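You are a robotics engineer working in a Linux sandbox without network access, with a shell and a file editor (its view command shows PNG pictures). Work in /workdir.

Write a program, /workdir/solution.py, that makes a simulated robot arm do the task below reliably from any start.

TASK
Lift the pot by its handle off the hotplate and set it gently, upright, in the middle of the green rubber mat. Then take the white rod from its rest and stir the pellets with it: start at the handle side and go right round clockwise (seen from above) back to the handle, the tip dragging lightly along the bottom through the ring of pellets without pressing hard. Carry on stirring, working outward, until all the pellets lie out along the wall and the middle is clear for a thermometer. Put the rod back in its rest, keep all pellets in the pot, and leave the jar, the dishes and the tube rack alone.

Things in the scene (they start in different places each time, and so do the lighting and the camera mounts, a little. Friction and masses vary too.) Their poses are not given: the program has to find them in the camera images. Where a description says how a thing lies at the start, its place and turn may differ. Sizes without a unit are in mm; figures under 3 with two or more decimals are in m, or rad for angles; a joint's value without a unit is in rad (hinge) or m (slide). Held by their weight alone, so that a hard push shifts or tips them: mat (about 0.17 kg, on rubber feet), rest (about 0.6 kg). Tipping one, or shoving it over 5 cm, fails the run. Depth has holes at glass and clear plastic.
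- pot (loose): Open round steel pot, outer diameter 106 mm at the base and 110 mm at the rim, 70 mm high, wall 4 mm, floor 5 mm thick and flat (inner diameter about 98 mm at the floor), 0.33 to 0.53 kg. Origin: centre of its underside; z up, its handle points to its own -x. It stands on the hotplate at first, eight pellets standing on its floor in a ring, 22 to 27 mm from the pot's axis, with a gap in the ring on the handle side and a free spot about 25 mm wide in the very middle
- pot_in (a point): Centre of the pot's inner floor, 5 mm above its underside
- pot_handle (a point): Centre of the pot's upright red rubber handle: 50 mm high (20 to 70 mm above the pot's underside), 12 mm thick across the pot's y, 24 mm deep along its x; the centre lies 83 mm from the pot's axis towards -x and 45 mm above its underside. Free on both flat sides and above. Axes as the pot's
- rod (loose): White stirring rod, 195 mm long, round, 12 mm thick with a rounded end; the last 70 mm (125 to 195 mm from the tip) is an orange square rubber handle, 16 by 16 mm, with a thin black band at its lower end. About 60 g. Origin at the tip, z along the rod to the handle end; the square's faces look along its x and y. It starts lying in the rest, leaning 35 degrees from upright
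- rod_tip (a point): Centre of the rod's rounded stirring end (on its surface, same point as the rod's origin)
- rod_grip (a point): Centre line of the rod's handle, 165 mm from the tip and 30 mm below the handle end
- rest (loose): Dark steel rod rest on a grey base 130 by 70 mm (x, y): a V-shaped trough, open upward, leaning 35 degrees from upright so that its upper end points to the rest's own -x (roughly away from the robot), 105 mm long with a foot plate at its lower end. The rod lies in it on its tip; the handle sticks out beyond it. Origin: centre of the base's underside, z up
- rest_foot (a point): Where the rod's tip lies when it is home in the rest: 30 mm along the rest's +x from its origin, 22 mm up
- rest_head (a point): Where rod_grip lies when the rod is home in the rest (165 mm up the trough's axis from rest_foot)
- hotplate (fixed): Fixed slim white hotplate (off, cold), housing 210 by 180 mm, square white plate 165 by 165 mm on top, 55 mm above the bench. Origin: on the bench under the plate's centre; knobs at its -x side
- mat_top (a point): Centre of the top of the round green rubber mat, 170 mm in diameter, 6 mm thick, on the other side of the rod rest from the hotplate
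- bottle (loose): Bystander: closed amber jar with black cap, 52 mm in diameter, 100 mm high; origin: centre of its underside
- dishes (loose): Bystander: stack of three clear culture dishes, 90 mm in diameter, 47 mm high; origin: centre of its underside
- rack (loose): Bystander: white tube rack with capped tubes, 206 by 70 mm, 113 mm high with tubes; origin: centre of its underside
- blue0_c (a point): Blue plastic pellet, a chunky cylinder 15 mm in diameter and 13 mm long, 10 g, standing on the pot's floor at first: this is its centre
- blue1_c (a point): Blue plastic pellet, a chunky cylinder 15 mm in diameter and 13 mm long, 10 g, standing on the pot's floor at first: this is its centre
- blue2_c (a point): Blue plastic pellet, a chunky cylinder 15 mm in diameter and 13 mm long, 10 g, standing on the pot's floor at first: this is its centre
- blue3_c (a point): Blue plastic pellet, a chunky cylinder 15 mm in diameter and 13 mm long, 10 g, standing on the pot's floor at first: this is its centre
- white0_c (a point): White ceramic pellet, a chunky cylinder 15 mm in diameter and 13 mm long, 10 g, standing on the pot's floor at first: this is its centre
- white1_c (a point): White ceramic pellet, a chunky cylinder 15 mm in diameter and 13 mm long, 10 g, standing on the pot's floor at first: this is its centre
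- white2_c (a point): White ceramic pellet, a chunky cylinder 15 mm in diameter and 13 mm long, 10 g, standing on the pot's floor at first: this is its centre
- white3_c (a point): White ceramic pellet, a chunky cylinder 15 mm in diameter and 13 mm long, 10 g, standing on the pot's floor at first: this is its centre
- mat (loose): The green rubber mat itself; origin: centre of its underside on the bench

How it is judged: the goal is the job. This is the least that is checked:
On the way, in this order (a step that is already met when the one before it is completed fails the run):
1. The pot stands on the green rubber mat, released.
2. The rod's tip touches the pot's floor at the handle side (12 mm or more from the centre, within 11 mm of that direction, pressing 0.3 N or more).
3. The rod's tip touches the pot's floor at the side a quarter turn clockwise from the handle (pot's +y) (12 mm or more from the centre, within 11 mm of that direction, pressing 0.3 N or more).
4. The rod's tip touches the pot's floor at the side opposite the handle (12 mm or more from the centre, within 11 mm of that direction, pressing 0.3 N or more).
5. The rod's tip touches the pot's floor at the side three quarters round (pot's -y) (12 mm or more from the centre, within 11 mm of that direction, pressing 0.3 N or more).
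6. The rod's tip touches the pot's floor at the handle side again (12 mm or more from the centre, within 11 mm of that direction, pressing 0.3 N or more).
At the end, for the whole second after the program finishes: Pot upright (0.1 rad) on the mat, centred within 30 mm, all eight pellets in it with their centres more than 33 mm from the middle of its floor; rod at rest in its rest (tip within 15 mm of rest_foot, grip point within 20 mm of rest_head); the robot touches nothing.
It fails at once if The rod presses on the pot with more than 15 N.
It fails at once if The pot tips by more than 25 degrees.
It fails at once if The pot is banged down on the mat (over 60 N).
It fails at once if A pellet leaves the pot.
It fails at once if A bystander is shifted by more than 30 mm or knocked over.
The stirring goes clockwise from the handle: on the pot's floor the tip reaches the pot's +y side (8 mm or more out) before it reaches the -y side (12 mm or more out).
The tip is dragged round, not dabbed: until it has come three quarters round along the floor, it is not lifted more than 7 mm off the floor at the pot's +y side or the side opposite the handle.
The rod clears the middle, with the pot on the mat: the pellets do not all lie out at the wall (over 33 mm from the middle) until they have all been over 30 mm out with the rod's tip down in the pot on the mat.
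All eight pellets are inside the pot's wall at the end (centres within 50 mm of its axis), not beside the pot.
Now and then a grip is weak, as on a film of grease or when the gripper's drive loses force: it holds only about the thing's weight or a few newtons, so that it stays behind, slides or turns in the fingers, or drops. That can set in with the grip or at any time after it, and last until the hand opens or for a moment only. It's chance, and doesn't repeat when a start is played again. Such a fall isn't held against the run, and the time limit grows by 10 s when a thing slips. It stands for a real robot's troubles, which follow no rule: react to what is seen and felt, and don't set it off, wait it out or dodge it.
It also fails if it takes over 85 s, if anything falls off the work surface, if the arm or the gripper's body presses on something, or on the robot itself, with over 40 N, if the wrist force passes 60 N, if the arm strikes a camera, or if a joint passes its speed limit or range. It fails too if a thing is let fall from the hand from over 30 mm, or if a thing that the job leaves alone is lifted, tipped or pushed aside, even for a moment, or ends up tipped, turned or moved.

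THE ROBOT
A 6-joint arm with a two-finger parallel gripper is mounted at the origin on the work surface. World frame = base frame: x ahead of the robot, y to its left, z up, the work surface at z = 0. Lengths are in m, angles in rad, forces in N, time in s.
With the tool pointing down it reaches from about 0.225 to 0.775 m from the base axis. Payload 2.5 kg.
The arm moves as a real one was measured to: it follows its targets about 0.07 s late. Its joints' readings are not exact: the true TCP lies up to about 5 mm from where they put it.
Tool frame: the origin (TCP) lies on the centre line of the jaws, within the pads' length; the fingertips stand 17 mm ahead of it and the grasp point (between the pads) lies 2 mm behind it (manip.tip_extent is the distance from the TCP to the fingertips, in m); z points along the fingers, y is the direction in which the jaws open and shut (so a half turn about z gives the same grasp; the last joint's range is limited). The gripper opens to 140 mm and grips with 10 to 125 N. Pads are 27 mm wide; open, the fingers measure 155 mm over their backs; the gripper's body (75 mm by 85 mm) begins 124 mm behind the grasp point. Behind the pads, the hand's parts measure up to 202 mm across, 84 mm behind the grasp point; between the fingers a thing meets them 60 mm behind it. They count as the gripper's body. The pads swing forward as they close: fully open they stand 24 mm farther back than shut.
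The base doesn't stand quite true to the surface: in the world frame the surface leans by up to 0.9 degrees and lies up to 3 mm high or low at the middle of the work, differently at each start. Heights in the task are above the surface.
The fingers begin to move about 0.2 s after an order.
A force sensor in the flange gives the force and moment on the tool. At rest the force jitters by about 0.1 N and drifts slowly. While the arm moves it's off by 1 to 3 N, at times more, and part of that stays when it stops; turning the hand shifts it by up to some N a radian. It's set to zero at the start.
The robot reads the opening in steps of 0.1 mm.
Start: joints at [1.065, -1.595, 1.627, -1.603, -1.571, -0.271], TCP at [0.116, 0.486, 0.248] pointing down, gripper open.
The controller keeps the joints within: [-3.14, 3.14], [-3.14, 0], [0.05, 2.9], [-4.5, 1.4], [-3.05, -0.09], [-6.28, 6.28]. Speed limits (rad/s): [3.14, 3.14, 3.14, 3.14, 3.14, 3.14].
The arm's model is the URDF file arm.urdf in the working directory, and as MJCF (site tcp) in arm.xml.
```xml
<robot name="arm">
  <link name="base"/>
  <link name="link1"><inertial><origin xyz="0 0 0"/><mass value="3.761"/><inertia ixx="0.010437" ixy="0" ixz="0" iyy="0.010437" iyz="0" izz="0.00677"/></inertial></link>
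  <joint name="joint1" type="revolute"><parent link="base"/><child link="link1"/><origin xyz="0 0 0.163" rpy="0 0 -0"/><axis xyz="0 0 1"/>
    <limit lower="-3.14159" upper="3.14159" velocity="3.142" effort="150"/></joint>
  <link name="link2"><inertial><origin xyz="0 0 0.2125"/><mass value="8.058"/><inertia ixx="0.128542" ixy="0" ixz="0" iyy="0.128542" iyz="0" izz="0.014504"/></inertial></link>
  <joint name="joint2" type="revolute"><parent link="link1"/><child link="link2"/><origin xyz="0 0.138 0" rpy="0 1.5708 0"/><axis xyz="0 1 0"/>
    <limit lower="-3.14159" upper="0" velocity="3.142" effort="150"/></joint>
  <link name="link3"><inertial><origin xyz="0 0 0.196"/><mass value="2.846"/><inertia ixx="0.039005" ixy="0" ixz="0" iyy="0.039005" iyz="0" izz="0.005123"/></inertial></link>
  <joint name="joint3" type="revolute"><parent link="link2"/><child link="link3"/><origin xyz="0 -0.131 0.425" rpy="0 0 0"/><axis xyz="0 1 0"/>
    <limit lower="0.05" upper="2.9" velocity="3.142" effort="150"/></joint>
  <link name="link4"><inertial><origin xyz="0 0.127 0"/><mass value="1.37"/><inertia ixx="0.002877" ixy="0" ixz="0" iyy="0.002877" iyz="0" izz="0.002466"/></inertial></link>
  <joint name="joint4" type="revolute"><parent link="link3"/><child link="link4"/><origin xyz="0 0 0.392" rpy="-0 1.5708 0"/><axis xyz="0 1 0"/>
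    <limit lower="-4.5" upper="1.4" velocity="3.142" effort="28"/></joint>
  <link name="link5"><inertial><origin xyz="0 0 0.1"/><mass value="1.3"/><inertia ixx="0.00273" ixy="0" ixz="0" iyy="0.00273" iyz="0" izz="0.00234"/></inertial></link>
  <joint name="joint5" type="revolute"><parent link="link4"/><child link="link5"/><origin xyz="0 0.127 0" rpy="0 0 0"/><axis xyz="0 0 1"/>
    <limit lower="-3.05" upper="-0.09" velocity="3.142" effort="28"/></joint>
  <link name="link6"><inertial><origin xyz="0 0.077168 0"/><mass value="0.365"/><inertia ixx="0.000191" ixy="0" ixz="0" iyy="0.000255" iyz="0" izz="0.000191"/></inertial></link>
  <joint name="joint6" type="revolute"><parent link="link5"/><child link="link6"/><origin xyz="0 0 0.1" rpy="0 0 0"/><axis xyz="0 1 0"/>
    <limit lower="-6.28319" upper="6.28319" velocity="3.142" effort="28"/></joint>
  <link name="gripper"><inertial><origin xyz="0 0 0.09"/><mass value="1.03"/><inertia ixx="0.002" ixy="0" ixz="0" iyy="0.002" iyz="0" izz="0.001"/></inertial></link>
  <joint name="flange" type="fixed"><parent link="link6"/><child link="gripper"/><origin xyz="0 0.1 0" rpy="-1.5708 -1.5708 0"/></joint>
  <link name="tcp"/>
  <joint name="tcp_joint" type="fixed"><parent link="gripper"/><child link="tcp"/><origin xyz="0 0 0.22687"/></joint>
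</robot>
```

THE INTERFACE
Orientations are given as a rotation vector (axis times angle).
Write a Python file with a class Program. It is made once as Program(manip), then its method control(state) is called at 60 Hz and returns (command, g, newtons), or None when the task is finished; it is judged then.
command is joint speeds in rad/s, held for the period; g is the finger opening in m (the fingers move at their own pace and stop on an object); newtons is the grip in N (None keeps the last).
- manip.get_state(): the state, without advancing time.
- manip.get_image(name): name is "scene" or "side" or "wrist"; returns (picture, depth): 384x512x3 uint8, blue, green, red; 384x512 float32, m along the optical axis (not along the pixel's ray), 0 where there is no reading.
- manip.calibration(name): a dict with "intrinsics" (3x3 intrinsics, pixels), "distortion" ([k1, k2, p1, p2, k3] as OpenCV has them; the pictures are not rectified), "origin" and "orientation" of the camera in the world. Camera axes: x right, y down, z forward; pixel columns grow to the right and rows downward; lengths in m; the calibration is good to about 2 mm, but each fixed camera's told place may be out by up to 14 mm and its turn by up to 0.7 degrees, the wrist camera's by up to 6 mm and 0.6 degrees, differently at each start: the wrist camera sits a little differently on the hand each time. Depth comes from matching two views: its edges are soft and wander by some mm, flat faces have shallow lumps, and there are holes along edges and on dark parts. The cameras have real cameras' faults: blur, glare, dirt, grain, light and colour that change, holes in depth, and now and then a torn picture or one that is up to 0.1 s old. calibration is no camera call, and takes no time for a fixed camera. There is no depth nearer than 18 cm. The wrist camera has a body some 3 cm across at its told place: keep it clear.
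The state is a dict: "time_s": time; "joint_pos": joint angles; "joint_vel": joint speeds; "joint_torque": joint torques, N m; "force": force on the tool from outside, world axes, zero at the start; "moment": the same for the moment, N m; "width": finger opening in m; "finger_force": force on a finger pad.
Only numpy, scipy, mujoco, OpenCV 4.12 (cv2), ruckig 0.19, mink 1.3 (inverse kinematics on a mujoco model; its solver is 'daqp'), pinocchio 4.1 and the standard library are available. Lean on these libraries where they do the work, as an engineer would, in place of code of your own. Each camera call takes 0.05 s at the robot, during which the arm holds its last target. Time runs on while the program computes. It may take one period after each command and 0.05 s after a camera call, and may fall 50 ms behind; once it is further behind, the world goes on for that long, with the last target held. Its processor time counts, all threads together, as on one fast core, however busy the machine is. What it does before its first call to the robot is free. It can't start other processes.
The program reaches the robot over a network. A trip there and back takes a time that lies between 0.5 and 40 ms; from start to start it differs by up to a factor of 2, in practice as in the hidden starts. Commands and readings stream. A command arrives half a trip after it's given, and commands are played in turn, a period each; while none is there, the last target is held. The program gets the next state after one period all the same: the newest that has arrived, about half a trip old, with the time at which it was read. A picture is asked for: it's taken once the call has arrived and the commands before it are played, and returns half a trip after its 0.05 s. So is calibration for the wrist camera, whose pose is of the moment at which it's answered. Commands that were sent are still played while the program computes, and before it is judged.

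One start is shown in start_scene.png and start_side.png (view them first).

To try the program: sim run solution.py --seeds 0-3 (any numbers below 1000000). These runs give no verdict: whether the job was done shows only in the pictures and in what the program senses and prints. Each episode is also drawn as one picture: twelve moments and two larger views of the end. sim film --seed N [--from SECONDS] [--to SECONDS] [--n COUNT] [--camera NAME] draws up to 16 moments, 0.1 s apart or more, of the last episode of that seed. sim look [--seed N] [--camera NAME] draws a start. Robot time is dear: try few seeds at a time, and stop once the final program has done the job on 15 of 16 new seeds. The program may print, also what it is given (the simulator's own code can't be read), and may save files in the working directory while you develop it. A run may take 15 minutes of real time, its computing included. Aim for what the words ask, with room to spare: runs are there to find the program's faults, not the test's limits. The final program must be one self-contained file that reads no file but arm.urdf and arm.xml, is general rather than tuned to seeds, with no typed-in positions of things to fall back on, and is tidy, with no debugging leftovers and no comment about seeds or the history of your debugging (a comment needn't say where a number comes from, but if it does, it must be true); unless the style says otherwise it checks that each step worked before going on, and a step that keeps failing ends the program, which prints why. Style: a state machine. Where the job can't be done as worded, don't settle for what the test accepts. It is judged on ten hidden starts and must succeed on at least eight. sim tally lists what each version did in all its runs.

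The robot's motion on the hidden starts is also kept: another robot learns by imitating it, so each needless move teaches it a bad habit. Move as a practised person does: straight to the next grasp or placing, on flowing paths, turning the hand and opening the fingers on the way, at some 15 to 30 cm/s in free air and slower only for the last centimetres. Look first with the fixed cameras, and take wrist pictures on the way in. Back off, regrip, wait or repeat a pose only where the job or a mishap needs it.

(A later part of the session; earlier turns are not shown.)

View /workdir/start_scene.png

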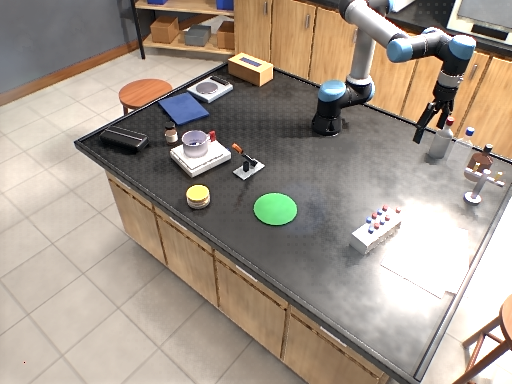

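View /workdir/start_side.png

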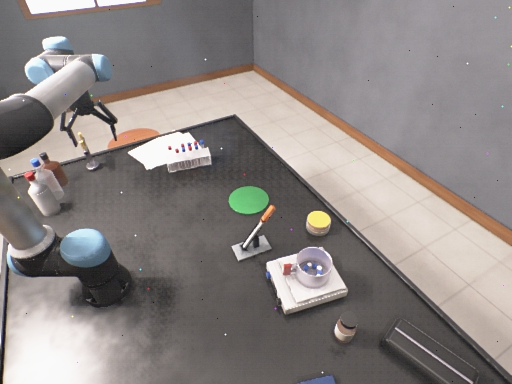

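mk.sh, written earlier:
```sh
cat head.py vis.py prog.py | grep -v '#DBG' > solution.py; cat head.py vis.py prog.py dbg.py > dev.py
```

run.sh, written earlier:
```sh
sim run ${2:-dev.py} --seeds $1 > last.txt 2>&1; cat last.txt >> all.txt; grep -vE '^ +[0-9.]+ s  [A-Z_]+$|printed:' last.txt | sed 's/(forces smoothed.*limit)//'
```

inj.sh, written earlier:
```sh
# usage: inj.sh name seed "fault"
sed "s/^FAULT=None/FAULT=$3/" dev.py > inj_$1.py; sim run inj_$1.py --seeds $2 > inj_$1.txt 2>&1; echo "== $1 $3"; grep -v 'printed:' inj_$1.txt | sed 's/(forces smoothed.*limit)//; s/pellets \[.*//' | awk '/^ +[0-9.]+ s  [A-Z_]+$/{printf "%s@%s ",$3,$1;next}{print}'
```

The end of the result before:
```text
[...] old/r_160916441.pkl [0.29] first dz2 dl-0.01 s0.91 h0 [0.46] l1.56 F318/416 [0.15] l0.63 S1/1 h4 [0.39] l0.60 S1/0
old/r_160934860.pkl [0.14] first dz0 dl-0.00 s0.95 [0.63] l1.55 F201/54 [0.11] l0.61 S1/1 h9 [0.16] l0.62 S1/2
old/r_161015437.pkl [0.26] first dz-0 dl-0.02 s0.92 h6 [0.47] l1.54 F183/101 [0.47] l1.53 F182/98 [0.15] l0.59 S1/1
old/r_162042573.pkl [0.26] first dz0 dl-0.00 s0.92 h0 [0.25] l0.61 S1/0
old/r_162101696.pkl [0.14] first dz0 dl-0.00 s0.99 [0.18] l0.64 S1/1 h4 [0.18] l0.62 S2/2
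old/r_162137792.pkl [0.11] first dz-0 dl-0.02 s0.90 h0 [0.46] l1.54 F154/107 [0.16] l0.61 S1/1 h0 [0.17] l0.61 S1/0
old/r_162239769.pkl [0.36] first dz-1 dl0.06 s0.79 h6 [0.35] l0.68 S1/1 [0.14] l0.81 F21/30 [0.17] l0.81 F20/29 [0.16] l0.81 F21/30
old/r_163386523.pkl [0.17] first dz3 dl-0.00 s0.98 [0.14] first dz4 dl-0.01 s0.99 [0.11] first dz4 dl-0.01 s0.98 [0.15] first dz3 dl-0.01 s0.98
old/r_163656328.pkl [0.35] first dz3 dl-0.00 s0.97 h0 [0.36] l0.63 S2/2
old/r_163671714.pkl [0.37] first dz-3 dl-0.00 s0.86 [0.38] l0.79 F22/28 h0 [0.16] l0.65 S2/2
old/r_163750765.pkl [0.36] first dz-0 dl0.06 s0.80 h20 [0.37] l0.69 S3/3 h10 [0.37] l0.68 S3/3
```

```bash
cd /workdir && cat head.py vis.py
```

```bash
cd /workdir && cat prog.py; cat dbg.py; cat mk.sh run.sh inj.sh a21.py
```

```text
"""Move the pot from the hotplate to the mat, stir its pellets out to the wall, and put the rod back.

Units are m, rad, N and s. A hand pose is (x, y, z of the TCP, yaw, tilt); a rod pose is
(x, y, z of rod_grip, yaw, lean). Tilt and lean are from upright, with the upper end towards the yaw's heading.
"""
from collections import Counter, deque
from enum import Enum, auto

import cv2
import mink
import mujoco
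import numpy as np
from ruckig import ControlInterface, InputParameter, OutputParameter, Result, Ruckig
from scipy import ndimage
from scipy.interpolate import BSpline
from scipy.optimize import least_squares
from scipy.spatial.transform import Rotation

DT = 1 / 60
UP = np.array([0.0, 0.0, 1.0])

# The things
POT_RADIUS, POT_HEIGHT, POT_FLOOR, POT_INNER_RADIUS = 0.055, 0.070, 0.005, 0.049
HANDLE_REACH, HANDLE_THICKNESS = 0.083, 0.012
PLATE_HEIGHT = 0.055
MAT_RADIUS, MAT_HEIGHT = 0.085, 0.006
ROD_RADIUS, GRIP_FROM_TIP = 0.006, 0.165
HANDLE_SIDE, HANDLE_SPAN = 0.016, (0.128, 0.195)
REST_LEAN = np.radians(35)
REST_HEAD_HEIGHT = 0.022 + GRIP_FROM_TIP * np.cos(REST_LEAN)
PELLET_RADIUS, PELLET_HEIGHT, PELLET_COUNT = 0.0075, 0.013, 8
WORK_X, WORK_Y = (0.3, 0.8), 0.52       # the part of the bench that is searched

# The robot
PAD_WIDTH, FULL_OPENING = 0.027, 0.14
TIP_EXTENT, OPEN_TIP_Z = 0.017, -0.007  # fingertips ahead of the TCP, shut and fully open
DEPTH_HALO = 0.001                      # how much fatter the fingers look in the depth picture
SHOULDER_HEIGHT, SHOULDER_OFFSET = 0.163, 0.134
WRIST_TO_TCP, WRIST_OFFSET = 0.327, 0.1
MAX_STRETCH = 0.79                      # shoulder to wrist, with the elbow still well bent
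MIN_REACH = 0.235
FLANGE_TO_TCP = 0.227
LADEN_MASS_MOMENT = 0.31                # kg m about the flange, of the hand with the pot
FINGER_DELAY = 0.15                     # the fingers are told to close this long before the hand arrives

# The job
POT_GRIP, ROD_GRIP = 100.0, 60.0
OPENING = 0.05
POT_GRASP_HEIGHT = 0.040                # TCP above the pot's underside
CARRY_HEIGHT = 0.020                    # the pot's underside above what it is carried over
PLATE_BERTH = 0.21                      # this far from where it stood, the pot is clear of the hotplate
REST_BERTH = (0.098, 0.115)             # the pot's axis keeps this far from the rod: at least, and by preference
FIRST_LAP, LAST_LAP = 0.019, 0.0265     # radii of the tip's path
STIR_SPEED, STIR_FORCE = 0.06, 3.2
CLEAR_RADIUS = 0.035                    # a pellet's centre beyond this lies along the wall
SEATED, IN_REST = 0.010, 0.013          # how far from home the rod lies when it is well in its rest, and at all
GENTLE_SPEED, BEND_ACCEL = 0.08, 1.2
BUMP_FORCE = 15.0
MAX_SETBACKS = 4                        # for each state


def unit(vector):
    return vector / np.linalg.norm(vector)


def wrap(angle):
    return (angle + np.pi) % (2 * np.pi) - np.pi


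def heading(yaw):
    return np.array([np.cos(yaw), np.sin(yaw), 0.0])


def ring(radius, angles, z=0.0):
    return np.stack([radius * np.cos(angles), radius * np.sin(angles), np.full_like(angles, z)], -1)


def pose(point, yaw, tilt=0.0):
    return np.r_[point, yaw, tilt]


def shifted(start, offset):
    return start + np.r_[offset, 0, 0]


def rod_rotation(yaw, lean):
    cy, sy, cl, sl = np.cos(yaw), np.sin(yaw), np.cos(lean), np.sin(lean)
    return np.array([[cy * cl, -sy, cy * sl], [sy * cl, cy, sy * sl], [-sl, 0.0, cl]])


def hand_rotation(yaw, tilt):
    return rod_rotation(yaw, tilt) * [1, -1, -1]


# ---------------------------------------------------------------- motion

class Arm:
    """Turns a stream of hand poses into joint speeds."""

    def __init__(self):
        self.model = mujoco.MjModel.from_xml_path("arm.xml")
        self.data = mujoco.MjData(self.model)
        self.config = mink.Configuration(self.model)
        self.task = mink.FrameTask("tcp", "site", position_cost=1.0, orientation_cost=0.3)
        self.limits = [mink.ConfigurationLimit(self.model, min_distance_from_limits=0.08),
                       mink.VelocityLimit(self.model, {f"joint{i}": 2.6 for i in range(1, 7)})]
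        self.target = None

    def start(self, joints):
        self.config.update(joints)
        point, rotation = self.tool_frame(joints)
        self.target = pose(point, np.arctan2(rotation[1, 0], rotation[0, 0]))

    def tool_frame(self, joints):
        self.data.qpos[:] = joints
        mujoco.mj_kinematics(self.model, self.data)
        return self.data.site_xpos[0].copy(), self.data.site_xmat[0].reshape(3, 3).copy()

    def step(self, target):
        self.target = target
        turn = mink.SO3.from_matrix(hand_rotation(*target[3:]))
        self.task.set_target(mink.SE3.from_rotation_and_translation(turn, target[:3]))
        speeds = mink.solve_ik(self.config, [self.task], DT, "daqp", damping=1e-8, limits=self.limits)
        self.config.integrate_inplace(speeds, DT)
        return speeds


def stretch(hand):
    """Distance from the shoulder to the wrist in a hand pose."""
    axis = rod_rotation(*hand[3:])[:, 2]
    centre = hand[:3] + WRIST_TO_TCP * axis
    outward = heading(np.arctan2(centre[1], centre[0]) - np.arcsin(SHOULDER_OFFSET / np.hypot(*centre[:2])))
    slope = np.arctan2(axis @ outward, axis[2])
    return np.hypot(centre @ outward - WRIST_OFFSET * np.cos(slope),
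                    centre[2] + WRIST_OFFSET * np.sin(slope) - SHOULDER_HEIGHT)


def reachable(hand):
    """The hand pose, with its tilt eased as far as the arm needs to reach it."""
    for tilt in np.arange(hand[4], hand[4] - 0.8, -0.01):
        eased = pose(hand[:3], hand[3], tilt)
        if stretch(eased) < MAX_STRETCH:
            break
    return eased


class Path:
    """A spline that starts at the first pose, is drawn by the middle ones and ends at the last.

    It is laid out over its length, with tight bends counted longer so that they are taken more slowly.
    """

    def __init__(self, poses, speed, accel):
        degree = min(3, len(poses) - 1)
        knots = np.r_[np.zeros(degree), np.linspace(0, 1, len(poses) - degree + 1), np.ones(degree)]
        self.spline = BSpline(knots, np.array(poses), degree)
        weights = [1, 1, 1, 0.14, 0.25]
        u = np.linspace(0, 1, 1000)
        arc = np.r_[0, np.cumsum(np.linalg.norm(np.diff(self.spline(u), axis=0) * weights, axis=1))]
        even, step = np.linspace(0, arc[-1] + 1e-6, 5 + int(arc[-1] / 0.001), retstep=True)
        self.u = np.interp(even, arc, u)
        bend = np.linalg.norm(np.gradient(np.gradient(self.spline(self.u) * weights, step, axis=0), step, axis=0), axis=1)
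        reached = np.minimum(speed, np.sqrt(2 * accel * np.minimum(even, even[::-1])))
        slowing = np.maximum(reached * np.sqrt(bend / BEND_ACCEL), 1)
        slowing = ndimage.gaussian_filter1d(ndimage.maximum_filter1d(slowing, 15), 10)
        self.arc = np.r_[0, np.cumsum(slowing[1:] * step)]
        self.length = self.arc[-1]

    def __call__(self, distance):
        return self.spline(np.interp(distance, self.arc, self.u))


class Pace:
    """Jerk-limited progress along a path, in legs of (end distance, top speed, end speed)."""

    def __init__(self, legs, accel):
        self.legs = legs
        self.generator, self.now, self.after = Ruckig(1, DT), InputParameter(1), OutputParameter(1)
        self.now.max_acceleration, self.now.max_jerk = [accel], [7.0]
        self.braking = False

    def __iter__(self):
        for distance, speed, end_speed in self.legs:
            if self.braking:
                return
            self.now.target_position, self.now.max_velocity = [distance], [speed]
            self.now.target_velocity = [end_speed]
            result = Result.Working
            while result == Result.Working:
                result = self.generator.update(self.now, self.after)
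                self.after.pass_to_input(self.now)
                yield self.after.new_position[0]

    def brake(self):
        self.braking = True
        self.now.control_interface = ControlInterface.Velocity
        self.now.target_velocity, self.now.max_acceleration, self.now.max_jerk = [0.0], [2.0], [30.0]

    def time_left(self):
        return self.after.trajectory.duration - self.after.time


class Senses:
    """The last few readings of the arm and of the force sensor."""

    def __init__(self):
        self.history = deque(maxlen=8)

    def add(self, time, point, force, moment):
        self.history.append(np.r_[time, point, force, moment])

    def tcp(self):
        return self.history[-1][1:4]

    def force(self, count=8):
        return np.mean(list(self.history)[-count:], axis=0)[4:7]

    def moment(self, count=8):
        return np.mean(list(self.history)[-count:], axis=0)[7:]

    def acceleration(self):
        rows = np.array(self.history)
        times = np.vander((rows[:, 0] - rows[-1, 0]) / DT, 3)
        return 2 * np.linalg.lstsq(times, rows[:, 1:4], rcond=None)[0][0] / DT ** 2


class RodHold:
    """How the rod sits in the hand: where its grip point is, and its lean beyond the hand's tilt."""

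    def __init__(self, grip, angle):
        self.grip, self.angle = grip, angle

    @classmethod
    def between(cls, hand, rod):
        return cls((rod[:3] - hand[:3]) @ rod_rotation(*hand[3:]), rod[4] - hand[4])

    def rod(self, hand):
        return pose(hand[:3] + rod_rotation(*hand[3:]) @ self.grip, hand[3], hand[4] + self.angle)

    def hand(self, rod):
        tilt = rod[4] - self.angle
        return pose(rod[:3] - rod_rotation(rod[3], tilt) @ self.grip, rod[3], tilt)

    def fit_to_stir(self):
        """Whether the rod is well between the pads, with its tip in the wrist camera's view."""
        return np.radians(-20) < self.angle < np.radians(15) and abs(self.grip[0]) < 0.01 and abs(self.grip[2]) < 0.018

    def upright(self, tip, yaw):
        """The hand pose that stands the rod upright with its tip at a point."""
        return self.hand(pose(tip + GRIP_FROM_TIP * UP, yaw))


def rod_tip(rod):
    return rod[:3] - GRIP_FROM_TIP * rod_rotation(*rod[3:])[:, 2]


def off_home(rod, home):
    """How far the rod's tip is from home. The tip is hard to see, but in rocking it moves 1.7 times as far as the grip."""
    return max(1.7 * np.linalg.norm(rod[:3] - home[:3]), np.linalg.norm(rod_tip(rod) - rod_tip(home)))


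def pot_hand(pot, yaw):
    """The hand pose that holds the pot by its handle."""
    return pose(pot - HANDLE_REACH * heading(yaw) + POT_GRASP_HEIGHT * UP, yaw)


def rod_hand(rod, lowest):
    """The hand pose that takes the rod as nearly end-on as the arm can reach, with the pads above a level."""
    hand = reachable(pose(rod[:3], rod[3], min(rod[4] - np.radians(3), np.radians(40))))
    hand[2] = max(hand[2], lowest + 0.002 + TIP_EXTENT * np.cos(hand[4]) + PAD_WIDTH / 2 * abs(np.sin(hand[4])))
    return reachable(hand)


def detour(start, end, rod):
    """Evenly spaced level points along the shortest way from a start to an end round the foot of the rod in its rest."""
    foot, frame = rod_tip(rod)[:2], rod_rotation(rod[3], 0)[:2, :2]
    berth = np.clip(np.linalg.norm(foot) - HANDLE_REACH - MIN_REACH, *REST_BERTH)
    ends = (np.array([start[:2], end[:2]]) - foot) @ frame
    bearings = np.arctan2(ends[:, 1], ends[:, 0]) % (2 * np.pi)
    sense = np.sign(bearings[1] - bearings[0])
    tangents = bearings + [sense, -sense] * np.arccos(np.minimum(berth / np.linalg.norm(ends, axis=1), 1))
    arc = ring(berth, np.linspace(*tangents, 12))[:, :2] if sense * (tangents[1] - tangents[0]) > 0 else []
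    line = np.array([ends[0], *arc, ends[1]]) @ frame.T + foot
    lengths = np.r_[0, np.cumsum(np.linalg.norm(np.diff(line, axis=0), axis=1))]
    steps = np.linspace(0, lengths[-1], 2 + int(lengths[-1] / 0.05))
    return np.c_[np.interp(steps, lengths, line[:, 0]), np.interp(steps, lengths, line[:, 1])]


def spiral(yaw, turns, radii):
    """Offsets from the pot's axis along clockwise laps from the handle side, with given radii after given turns."""
    return [-np.interp(t, turns, radii) * heading(yaw - 2 * np.pi * t) for t in np.linspace(0, turns[-1], 36 * turns[-1] + 1)]


# ---------------------------------------------------------------- vision

class View:
    """One picture with its camera pose."""

    _rays = {}

    def __init__(self, name, picture, depth, calibration, origin, rotation):
        self.K, self.distortion = calibration["intrinsics"], calibration["distortion"]
        self.origin, self.rotation, self.depth = origin, rotation, depth
        self.bgr = cv2.GaussianBlur(picture.astype(np.float32), (0, 0), 0.7)
        self.tints = {}
        if name not in self._rays:
            pixels = np.mgrid[:depth.shape[0], :depth.shape[1]][::-1].reshape(2, -1).T
            flat = cv2.undistortPoints(pixels[:, None].astype(np.float32), self.K, self.distortion)
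            self._rays[name] = np.dstack([flat.reshape(*depth.shape, 2), np.ones_like(depth)])
        self.rays = cv2.transform(self._rays[name], rotation)
        self.points = self.rays * depth[..., None] + origin.astype(np.float32)
        self.points[depth == 0] = np.nan

    def project(self, points):
        """Pixels of points, by OpenCV's lens model; cv2.projectPoints spends most of its time on derivatives."""
        local = (points - self.origin) @ self.rotation
        x, y = local[..., 0] / local[..., 2], local[..., 1] / local[..., 2]
        k1, k2, p1, p2, k3 = self.distortion
        r2 = x * x + y * y
        gain = 1 + r2 * (k1 + r2 * (k2 + r2 * k3)) + 2 * (p1 * y + p2 * x)
        return np.stack([x * gain + p2 * r2, y * gain + p1 * r2], -1) * self.K.diagonal()[:2] + self.K[:2, 2]

    def near(self, centre, radius):
        offset = self.points[..., :2] - np.float32(centre[:2])
        return offset[..., 0] ** 2 + offset[..., 1] ** 2 < radius ** 2

    def tint(self, colour):
        """How strongly each pixel shows a colour, whatever the exposure: about 0 on grey, up to 1."""
        if colour not in self.tints:
            self.tints[colour] = self.measure_tint(colour)
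        return self.tints[colour]

    def measure_tint(self, colour):
        b, g, r = cv2.split(self.bgr)
        top = np.maximum(np.maximum(r, g), b) + 20
        if colour == "green":
            return (g - np.maximum(r, b)) / top
        if colour == "red":
            return (r - np.maximum(g, b) - np.abs(g - b)) / top
        if colour == "orange":
            return 1.5 * np.minimum(r - g, 2 * (g - b)) / top
        # "warm": orange, together with the yellow that it turns to when overexposed
        return np.minimum(r - b, 3 * (g - b)) / top * np.clip(0.7 + 3 * (r - g) / top, 0, 1)


def sample(image, pixels):
    pixels = np.asarray(pixels, np.float32)
    return cv2.remap(image, pixels, None, cv2.INTER_LINEAR, borderMode=cv2.BORDER_REPLICATE)


def fit_circle(points, centre, radius, scale):
    fit = least_squares(lambda c: np.linalg.norm(points[:, :2] - c, axis=1) - radius,
                        centre[:2], loss="cauchy", f_scale=scale, x_scale=0.01, max_nfev=15)
< truncated lines 354-481 >
...    yaw = angles[ndimage.gaussian_filter1d(sample(red, spots).sum(0), 2, mode="wrap").argmax()]
        seen["handle"] = seen["pot"] - HANDLE_REACH * heading(yaw)[:2]

    handle = (height > 0.125) & (height < 0.2) & (view.tint("orange")[area] > 0.15)
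    if handle.sum() >= 8:
        centre = peak(cover(handle, 0, 0.03))[0]
        seen["rod"] = np.median(xy[handle & (np.linalg.norm(xy - centre, axis=1) < 0.04)], axis=0)
    return seen


def fit_disc(view, image, radius, guess, reaches):
    """Centre (x, y) of a level disc that is bright in an image, and the share of its unhidden edge that was found."""
    angles = np.linspace(0, 2 * np.pi, 90, endpoint=False)
    around = ring(radius + 0.008, angles) + guess
    pixels = view.project(around)
    behind = sample(cv2.dilate(view.depth, None), pixels[None])[0] > (around - view.origin) @ view.rotation[:, 2] - 0.016
    angles = angles[behind & np.all((pixels > 8) & (pixels < np.subtract(view.depth.shape[::-1], 8)), axis=1)]
    if len(angles) < 15:
        return np.array(guess[:2]), 0.0
    edge = [(image, ring(radius, angles, guess[2]), ring(1, angles), ring(1, angles + np.pi / 2))]
    return fit_outline(view, lambda p: edge, lambda p, points: points + [*p, 0], guess[:2], [0.02] * 2, reaches)


def relief(view, level):
    """Image of the height above a level, up to the pot's; holes in the depth count as half way."""
    return np.nan_to_num((view.points[..., 2] - np.float32(level)) / POT_HEIGHT, nan=0.5).clip(0, 1)


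def locate_pot(view, guess):
    """Centre of the underside and yaw of the pot standing near a guess, or None."""
    around = view.points[view.near(guess, 0.11)].astype(float)
    rise = around[:, 2] - guess[2]
    wall = around[(rise > POT_HEIGHT - 0.025) & (rise < POT_HEIGHT + 0.015)]
    if len(wall) < 300:
        return None
    centre = np.median(wall, axis=0)
    for scale in (0.012, 0.003):
        centre, on_wall = fit_circle(wall[::3], centre, POT_RADIUS - 0.003, scale)
    floor = around[np.linalg.norm(around[:, :2] - centre, axis=1) < 0.036, 2]
    if on_wall.mean() < 0.4 or len(floor) < 200:
        return None
    level = np.percentile(floor, 30) - POT_FLOOR
    centre, share = fit_disc(view, relief(view, level), POT_RADIUS, [*centre, level + POT_HEIGHT], (6, 4))
    centre = np.r_[centre, level]
    on_top = view.origin + view.rays * ((centre[2] + POT_HEIGHT - view.origin[2]) / view.rays[..., 2:]) - centre
    red = np.where(np.abs(np.hypot(on_top[..., 0], on_top[..., 1]) - HANDLE_REACH) < 0.012, view.tint("red"), 0)
    level = max(0.5 * np.sort(red[red > 0.05])[-30:].min(initial=1), 0.08)
    labels, count = ndimage.label(red > level)
    if share < 0.4 or count == 0:
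        return None
    spot = on_top[labels == 1 + np.bincount(labels.ravel())[1:].argmax()]
    if len(spot) < 60:
        return None
    middle = spot.mean(0)
    return centre, np.arctan2(-middle[1], -middle[0])


def locate_rim(view, guess):
    """Centre of the underside of the pot on the mat, from its rim's outline against the green or else in depth."""
    for image in (-view.tint("green"), relief(view, guess[2])):
        centre, share = fit_disc(view, image, POT_RADIUS, guess + POT_HEIGHT * UP, (12, 5, 3))
        if share > 0.6:
            return np.r_[centre, guess[2]]
    return None


def locate_mat(view, guess):
    """Centre of the top of the partly hidden mat near a guess, or None."""
    green = view.tint("green")
    points = view.points[(green > 0.08) & view.near(guess, 0.2)]
    if len(points) < 500:
        return None
    level = np.median(points[:, 2])
    points = points[np.abs(points[:, 2] - level) < 0.005]
    for start in (guess[:2], np.array(cv2.minEnclosingCircle(points[:, :2] * 1000)[0]) / 1000):
        centre = fit_disc(view, green, MAT_RADIUS, [*start, level], (24, 8))[0]
        centre, share = fit_disc(view, view.bgr, MAT_RADIUS, [*centre, level], (4, 3))
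        if share > 0.6 and np.percentile(np.linalg.norm(points[:, :2] - centre, axis=1), 98) < MAT_RADIUS + 0.003:
            return np.r_[centre, level]
    return None


def bench_level(view, place):
    points = view.points[view.near(place, 0.15)][::5].astype(float)
    return fit_plane(points, np.percentile(points[:, 2], 30)) @ [*place[:2], 1]


def fit_rod(view, guess, spread, reaches):
    """Refine (x, y, z of rod_grip, yaw, lean) from the outlines of the orange handle and the white shaft."""
    orange, white = view.tint("warm"), view.bgr.min(2)
    half = HANDLE_SIDE / 2
    corners = np.array([[x, y, z] for x in (-half, half) for y in (-half, half) for z in HANDLE_SPAN])

    def place(p, points):
        return (points - GRIP_FROM_TIP * UP) @ rod_rotation(*p[3:]).T + p[:3]

    def outline(p):
        hull = corners[cv2.convexHull(view.project(place(p, corners)).astype(np.float32), returnPoints=False)[:, 0]]
        edges = [segment(orange, 0.85 * a + 0.15 * b, 0.15 * a + 0.85 * b, unit((a + b) / 2 - corners.mean(0)),
                         4 + int(120 * np.linalg.norm(a - b))) for a, b in zip(hull, np.roll(hull, 1, 0))]
        sight = unit((rod_tip(p) - view.origin) @ rod_rotation(*p[3:]))
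        side = unit(np.cross(UP, sight))
        edges += [segment(white, s * ROD_RADIUS * side + 0.01 * UP, s * ROD_RADIUS * side + 0.105 * UP, s * side, 16)
                  for s in (-1, 1)]
        return [*edges, tip_outline(white, ROD_RADIUS * UP, sight)]

    return fit_outline(view, outline, place, guess, spread, reaches)


def deepen_rod(view, rod):
    """Move the rod along the line of sight to the depths at which its handle and, seen side-on, its shaft appear."""
    frame, sight = rod_rotation(*rod[3:]), unit(rod[:3] - view.origin)

    def correction(offset, span):
        points = rod[:3] + offset + np.linspace(*span, 14)[:, None] * frame[:, 2]
        depths = sample(view.depth, view.project(points)[None].round())[0]
        errors = (depths - (points - view.origin) @ view.rotation[:, 2])[depths > 0]
        return np.median(errors) / (sight @ view.rotation[:, 2]) * sight if len(errors) > 4 else np.zeros(3)

    faces = np.array([frame[:, 0], -frame[:, 0], frame[:, 1], -frame[:, 1]])
    at_handle = correction(HANDLE_SIDE / 2 * faces[np.argmin(faces @ sight)], (-0.028, 0.024))
    if abs(sight @ frame[:, 2]) > 0.7:
        return shifted(rod, at_handle)
    axis = 0.1 * frame[:, 2] + at_handle - correction(-ROD_RADIUS * sight, (-0.14, -0.06))
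    return pose(rod[:3] + at_handle, np.arctan2(axis[1], axis[0]), np.arccos(unit(axis)[2]))


def find_handles(view):
    """The points of the largest orange patches."""
    warm = view.tint("warm")
    _, labels = cv2.connectedComponents(cv2.morphologyEx(np.uint8(view.tint("orange") > 0.18), cv2.MORPH_OPEN, None))
    sizes = np.bincount(labels.ravel())[1:]
    for label in np.argsort(-sizes)[:3] + 1:
        seed = (labels == label) & (view.depth > 0)
        if seed.sum() < 40:
            continue
        patch = cv2.dilate(np.uint8(seed), np.ones((41, 41))) & (warm > 0.45 * np.percentile(warm[seed], 80))
        points = view.points[cv2.erode(patch, np.ones((3, 3))) & (view.depth > 0) > 0].astype(float)
        points = points[np.linalg.norm(points - np.median(view.points[seed], axis=0), axis=1) < 0.06]
        if len(points) >= 30:
            yield points


def locate_rod(view, guess, radius):
    """Pose of the rod, lying any way with its handle near a guess; or None."""
    yaws, leans = (a.ravel() for a in np.meshgrid(np.radians(np.arange(-180, 180, 4.0)), np.radians(np.arange(15, 136, 5.0))))
    axes = ring(np.sin(leans), yaws) + np.cos(leans)[:, None] * UP
    best, best_share = None, 0.55
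    for points in find_handles(view):
        middle = points.mean(0)
        sight = unit(middle - view.origin)
        middle += 0.007 * sight
        if np.linalg.norm(middle[:2] - guess[:2]) > radius:
            continue
        # Of all directions, the shaft lies along the one that is white, at the right depth and in line with the handle.
        shaft = middle - axes[:, None] * np.linspace(0.05, 0.145, 10)[:, None]
        pixels = view.project(shaft)
        white = sample(view.bgr.min(2), pixels)
        gap = sample(cv2.medianBlur(view.depth, 3), pixels) - (shaft - view.origin) @ view.rotation[:, 2]
        in_line = np.abs((points[::5] - middle) @ axes.T).mean(0)
        pick = np.argmax((white * np.exp(-(gap / 0.02) ** 2)).mean(1) * in_line)
        lean_play = 0.06 if abs(axes[pick] @ sight) > 0.7 else 0.005
        for along, lean in ((0.0, 0.0), (0.012, 0.09), (-0.012, 0.0)):
            rod = pose(middle + along * axes[pick], yaws[pick], leans[pick] + lean)
            for reaches in ((8, 4), (4,), (3,)):
                rod, share = fit_rod(view, deepen_rod(view, rod), [0.01, 0.01, 0.0005, 0.2, lean_play], reaches)
            if share > best_share:
                best, best_share = rod, share
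            if best_share > 0.93:
                return best
    return best


def settle_rod(view, rod, tolerance=1.0):
    """Refit the rod with the lean and the height that it has in its rest. None if it does not lie so."""
    level = bench_level(view, rod_tip(rod)) + REST_HEAD_HEIGHT
    if abs(rod[2] - level) > 0.008 * tolerance or abs(rod[4] - REST_LEAN) > 0.09 * tolerance:
        return None
    grip = view.origin + (rod[:3] - view.origin) * (level - view.origin[2]) / (rod[2] - view.origin[2])
    rod, share = fit_rod(view, pose(grip, rod[3], REST_LEAN), [0.01, 0.01, 0.0002, 0.2, 0.002], (6, 3))
    return rod if share > 0.55 else None


def measure_hold(view, hand, hold):
    """How the rod now sits between the pads, to a few mm, from colour and depth along the hand's middle plane."""
    frame = rod_rotation(*hand[3:])
    eye = (view.origin - hand[:3]) @ frame
    sweep = np.linspace(-0.7, 0.1, 130)
    rays = np.c_[np.sin(sweep), np.full_like(sweep, -eye[1] / 0.3), -np.cos(sweep)]
    pixels = view.project(view.origin + rays @ frame.T)[None]
    orange = np.clip(sample(view.tint("warm"), pixels)[0] / 0.18 - 0.5, 0, 1)
    ranges = sample(cv2.medianBlur(view.depth, 5), pixels.round())[0] / (rays @ frame.T @ view.rotation[:, 2])
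    rays, ranges = np.float32(rays), np.float32(ranges)

    # Every way of turning and shifting the rod is ray-cast against the picture.
    turns, shifts, slides = (np.float32(a).reshape(-1, 1) for a in np.meshgrid(
        np.radians(np.linspace(-30, 30, 41)), np.linspace(-0.012, 0.012, 7), np.linspace(-0.032, 0.024, 15)))
    sin, cos = np.sin(float(hold.angle) + turns), np.cos(float(hold.angle) + turns)
    x, _, z = np.float32(eye - hold.grip)
    start = x * cos - z * sin - shifts, x * sin + z * cos + GRIP_FROM_TIP - slides
    step = rays[:, 0] * cos - rays[:, 2] * sin + 1e-9, rays[:, 0] * sin + rays[:, 2] * cos

    def hit(half, span):
        """Range to a part of the rod, and whether the ray meets its end face."""
        side, end = ([(edge - start[k]) / step[k] for edge in edges] for k, edges in enumerate(((-half, half), span)))
        enter = np.maximum(np.minimum(*side), end[1])
        inside = enter < np.minimum(np.maximum(*side), end[0])
        return np.where(inside, enter, np.float32(np.inf)), inside & (enter == end[1])

    (to_handle, end_face), (to_shaft, _) = hit(HANDLE_SIDE / 2, HANDLE_SPAN), hit(ROD_RADIUS, (0.003, HANDLE_SPAN[0]))
    to_rod = np.minimum(to_handle, to_shaft)
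    misfit = np.minimum(np.abs(to_rod - ranges) / np.where(to_handle < to_shaft, 0.02, 0.08), 1)
    within_reach = ranges < z + GRIP_FROM_TIP
    depth_cost = np.where(ranges > 0, np.where(np.isfinite(to_rod), misfit, 0.5 + within_reach), 0.5)
    # The handle's side, seen at a grazing angle, may shine too much to look orange.
    colour_cost = np.where(end_face, 1 - orange, np.where(to_handle < to_shaft, 0.2 * (1 - orange), orange))
    change = 3 * np.abs(turns) + 100 * np.abs(shifts) + 100 * np.abs(slides)
    best = np.argmin((depth_cost + 0.5 * colour_cost).sum(1) + change[:, 0])
    angle = hold.angle + turns[best, 0]
    return RodHold(hold.grip + rod_rotation(0, angle) @ [shifts[best, 0], 0, slides[best, 0]], angle)


def tip_offset(view, rod):
    """Level offset at which the upright rod's tip is seen: roughly against the depth behind it, then by its edges."""
    ball = rod_tip(rod) + ROD_RADIUS * UP
    sight = unit(ball - view.origin)
    side = unit(np.cross(UP, sight))
    near = np.clip((ball - view.origin) @ view.rotation[:, 2] + 0.05 - view.depth, 0, 0.04).astype(np.float32)
    shift = np.zeros(2)
    for image, spread, reaches in ((near, 0.006, (10, 5)), (view.bgr, 0.002, (3.5, 2.5))):
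        edges = [tip_outline(image, 0, sight)]
        edges += [segment(image, s * ROD_RADIUS * side, s * ROD_RADIUS * side + 0.04 * UP, s * side, 6) for s in (-1, 1)]
        found, share = fit_outline(view, lambda p: edges, lambda p, points: ball + points + [*p, 0], shift, [spread] * 2, reaches)
        if share > 0.45:
            # The depth's edges wander, so a small offset found in them is only half believed.
            shift = found / 2 if image is near and np.linalg.norm(found) < 0.0045 else found
    return np.r_[shift, 0]


def locate_pellets(view, pot, rod):
    """Places, from the pot's axis, of the pellets that the rod does not hide."""
    span = np.arange(-0.055, 0.0551, 0.001)
    grid = np.stack([*np.meshgrid(span, span), np.full((len(span),) * 2, POT_FLOOR + PELLET_HEIGHT)], -1)
    radius = np.hypot(grid[..., 0], grid[..., 1])
    pixels = view.project(grid + pot)
    colour, level = sample(view.bgr, pixels), sample(view.points[..., 2], pixels.round())
    rays = grid + pot - view.origin
    rays /= np.linalg.norm(rays, axis=2, keepdims=True)
    shaft = rod_tip(rod) + np.linspace(ROD_RADIUS, 0.13, 20)[:, None] * rod_rotation(*rod[3:])[:, 2] - view.origin
    hidden = (np.sum(shaft ** 2, 1) - (rays @ shaft.T) ** 2).min(2) < (ROD_RADIUS + 0.004) ** 2
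    rise = np.nan_to_num(level - np.nanpercentile(level[(radius < 0.04) & ~hidden], 15))
    raised = np.clip(cv2.GaussianBlur(np.where(rise < 0.03, rise, 0), (0, 0), 2.5) / PELLET_HEIGHT, 0, 0.8)

    slopes = [cv2.Sobel(colour, cv2.CV_32F, *order) for order in ((1, 0), (0, 1))]
    angles = np.linspace(0, 2 * np.pi, 16, endpoint=False)
    cells = np.stack(np.meshgrid(*[np.arange(len(span))] * 2), -1)
    rims = np.array([sample(np.linalg.norm(slopes[0] * c + slopes[1] * s, axis=2).astype(np.float32),
                            cells + PELLET_RADIUS / 0.001 * np.array([c, s])) for c, s in ring(1, angles)[:, :2]])
    roundness = np.sqrt(rims).mean(0)
    possible = ~hidden & (radius < POT_INNER_RADIUS - PELLET_RADIUS + 0.002) & (raised > 0.45)
    score = np.where(possible, roundness * np.sqrt(raised), 0)
    pellets = []
    while len(pellets) < PELLET_COUNT and score.max() > 0:
        pellets.append(grid[..., :2].reshape(-1, 2)[score.argmax()])
        score[np.linalg.norm(grid[..., :2] - pellets[-1], axis=2) < 1.7 * PELLET_RADIUS] = 0
    return np.reshape(pellets, (-1, 2))
```

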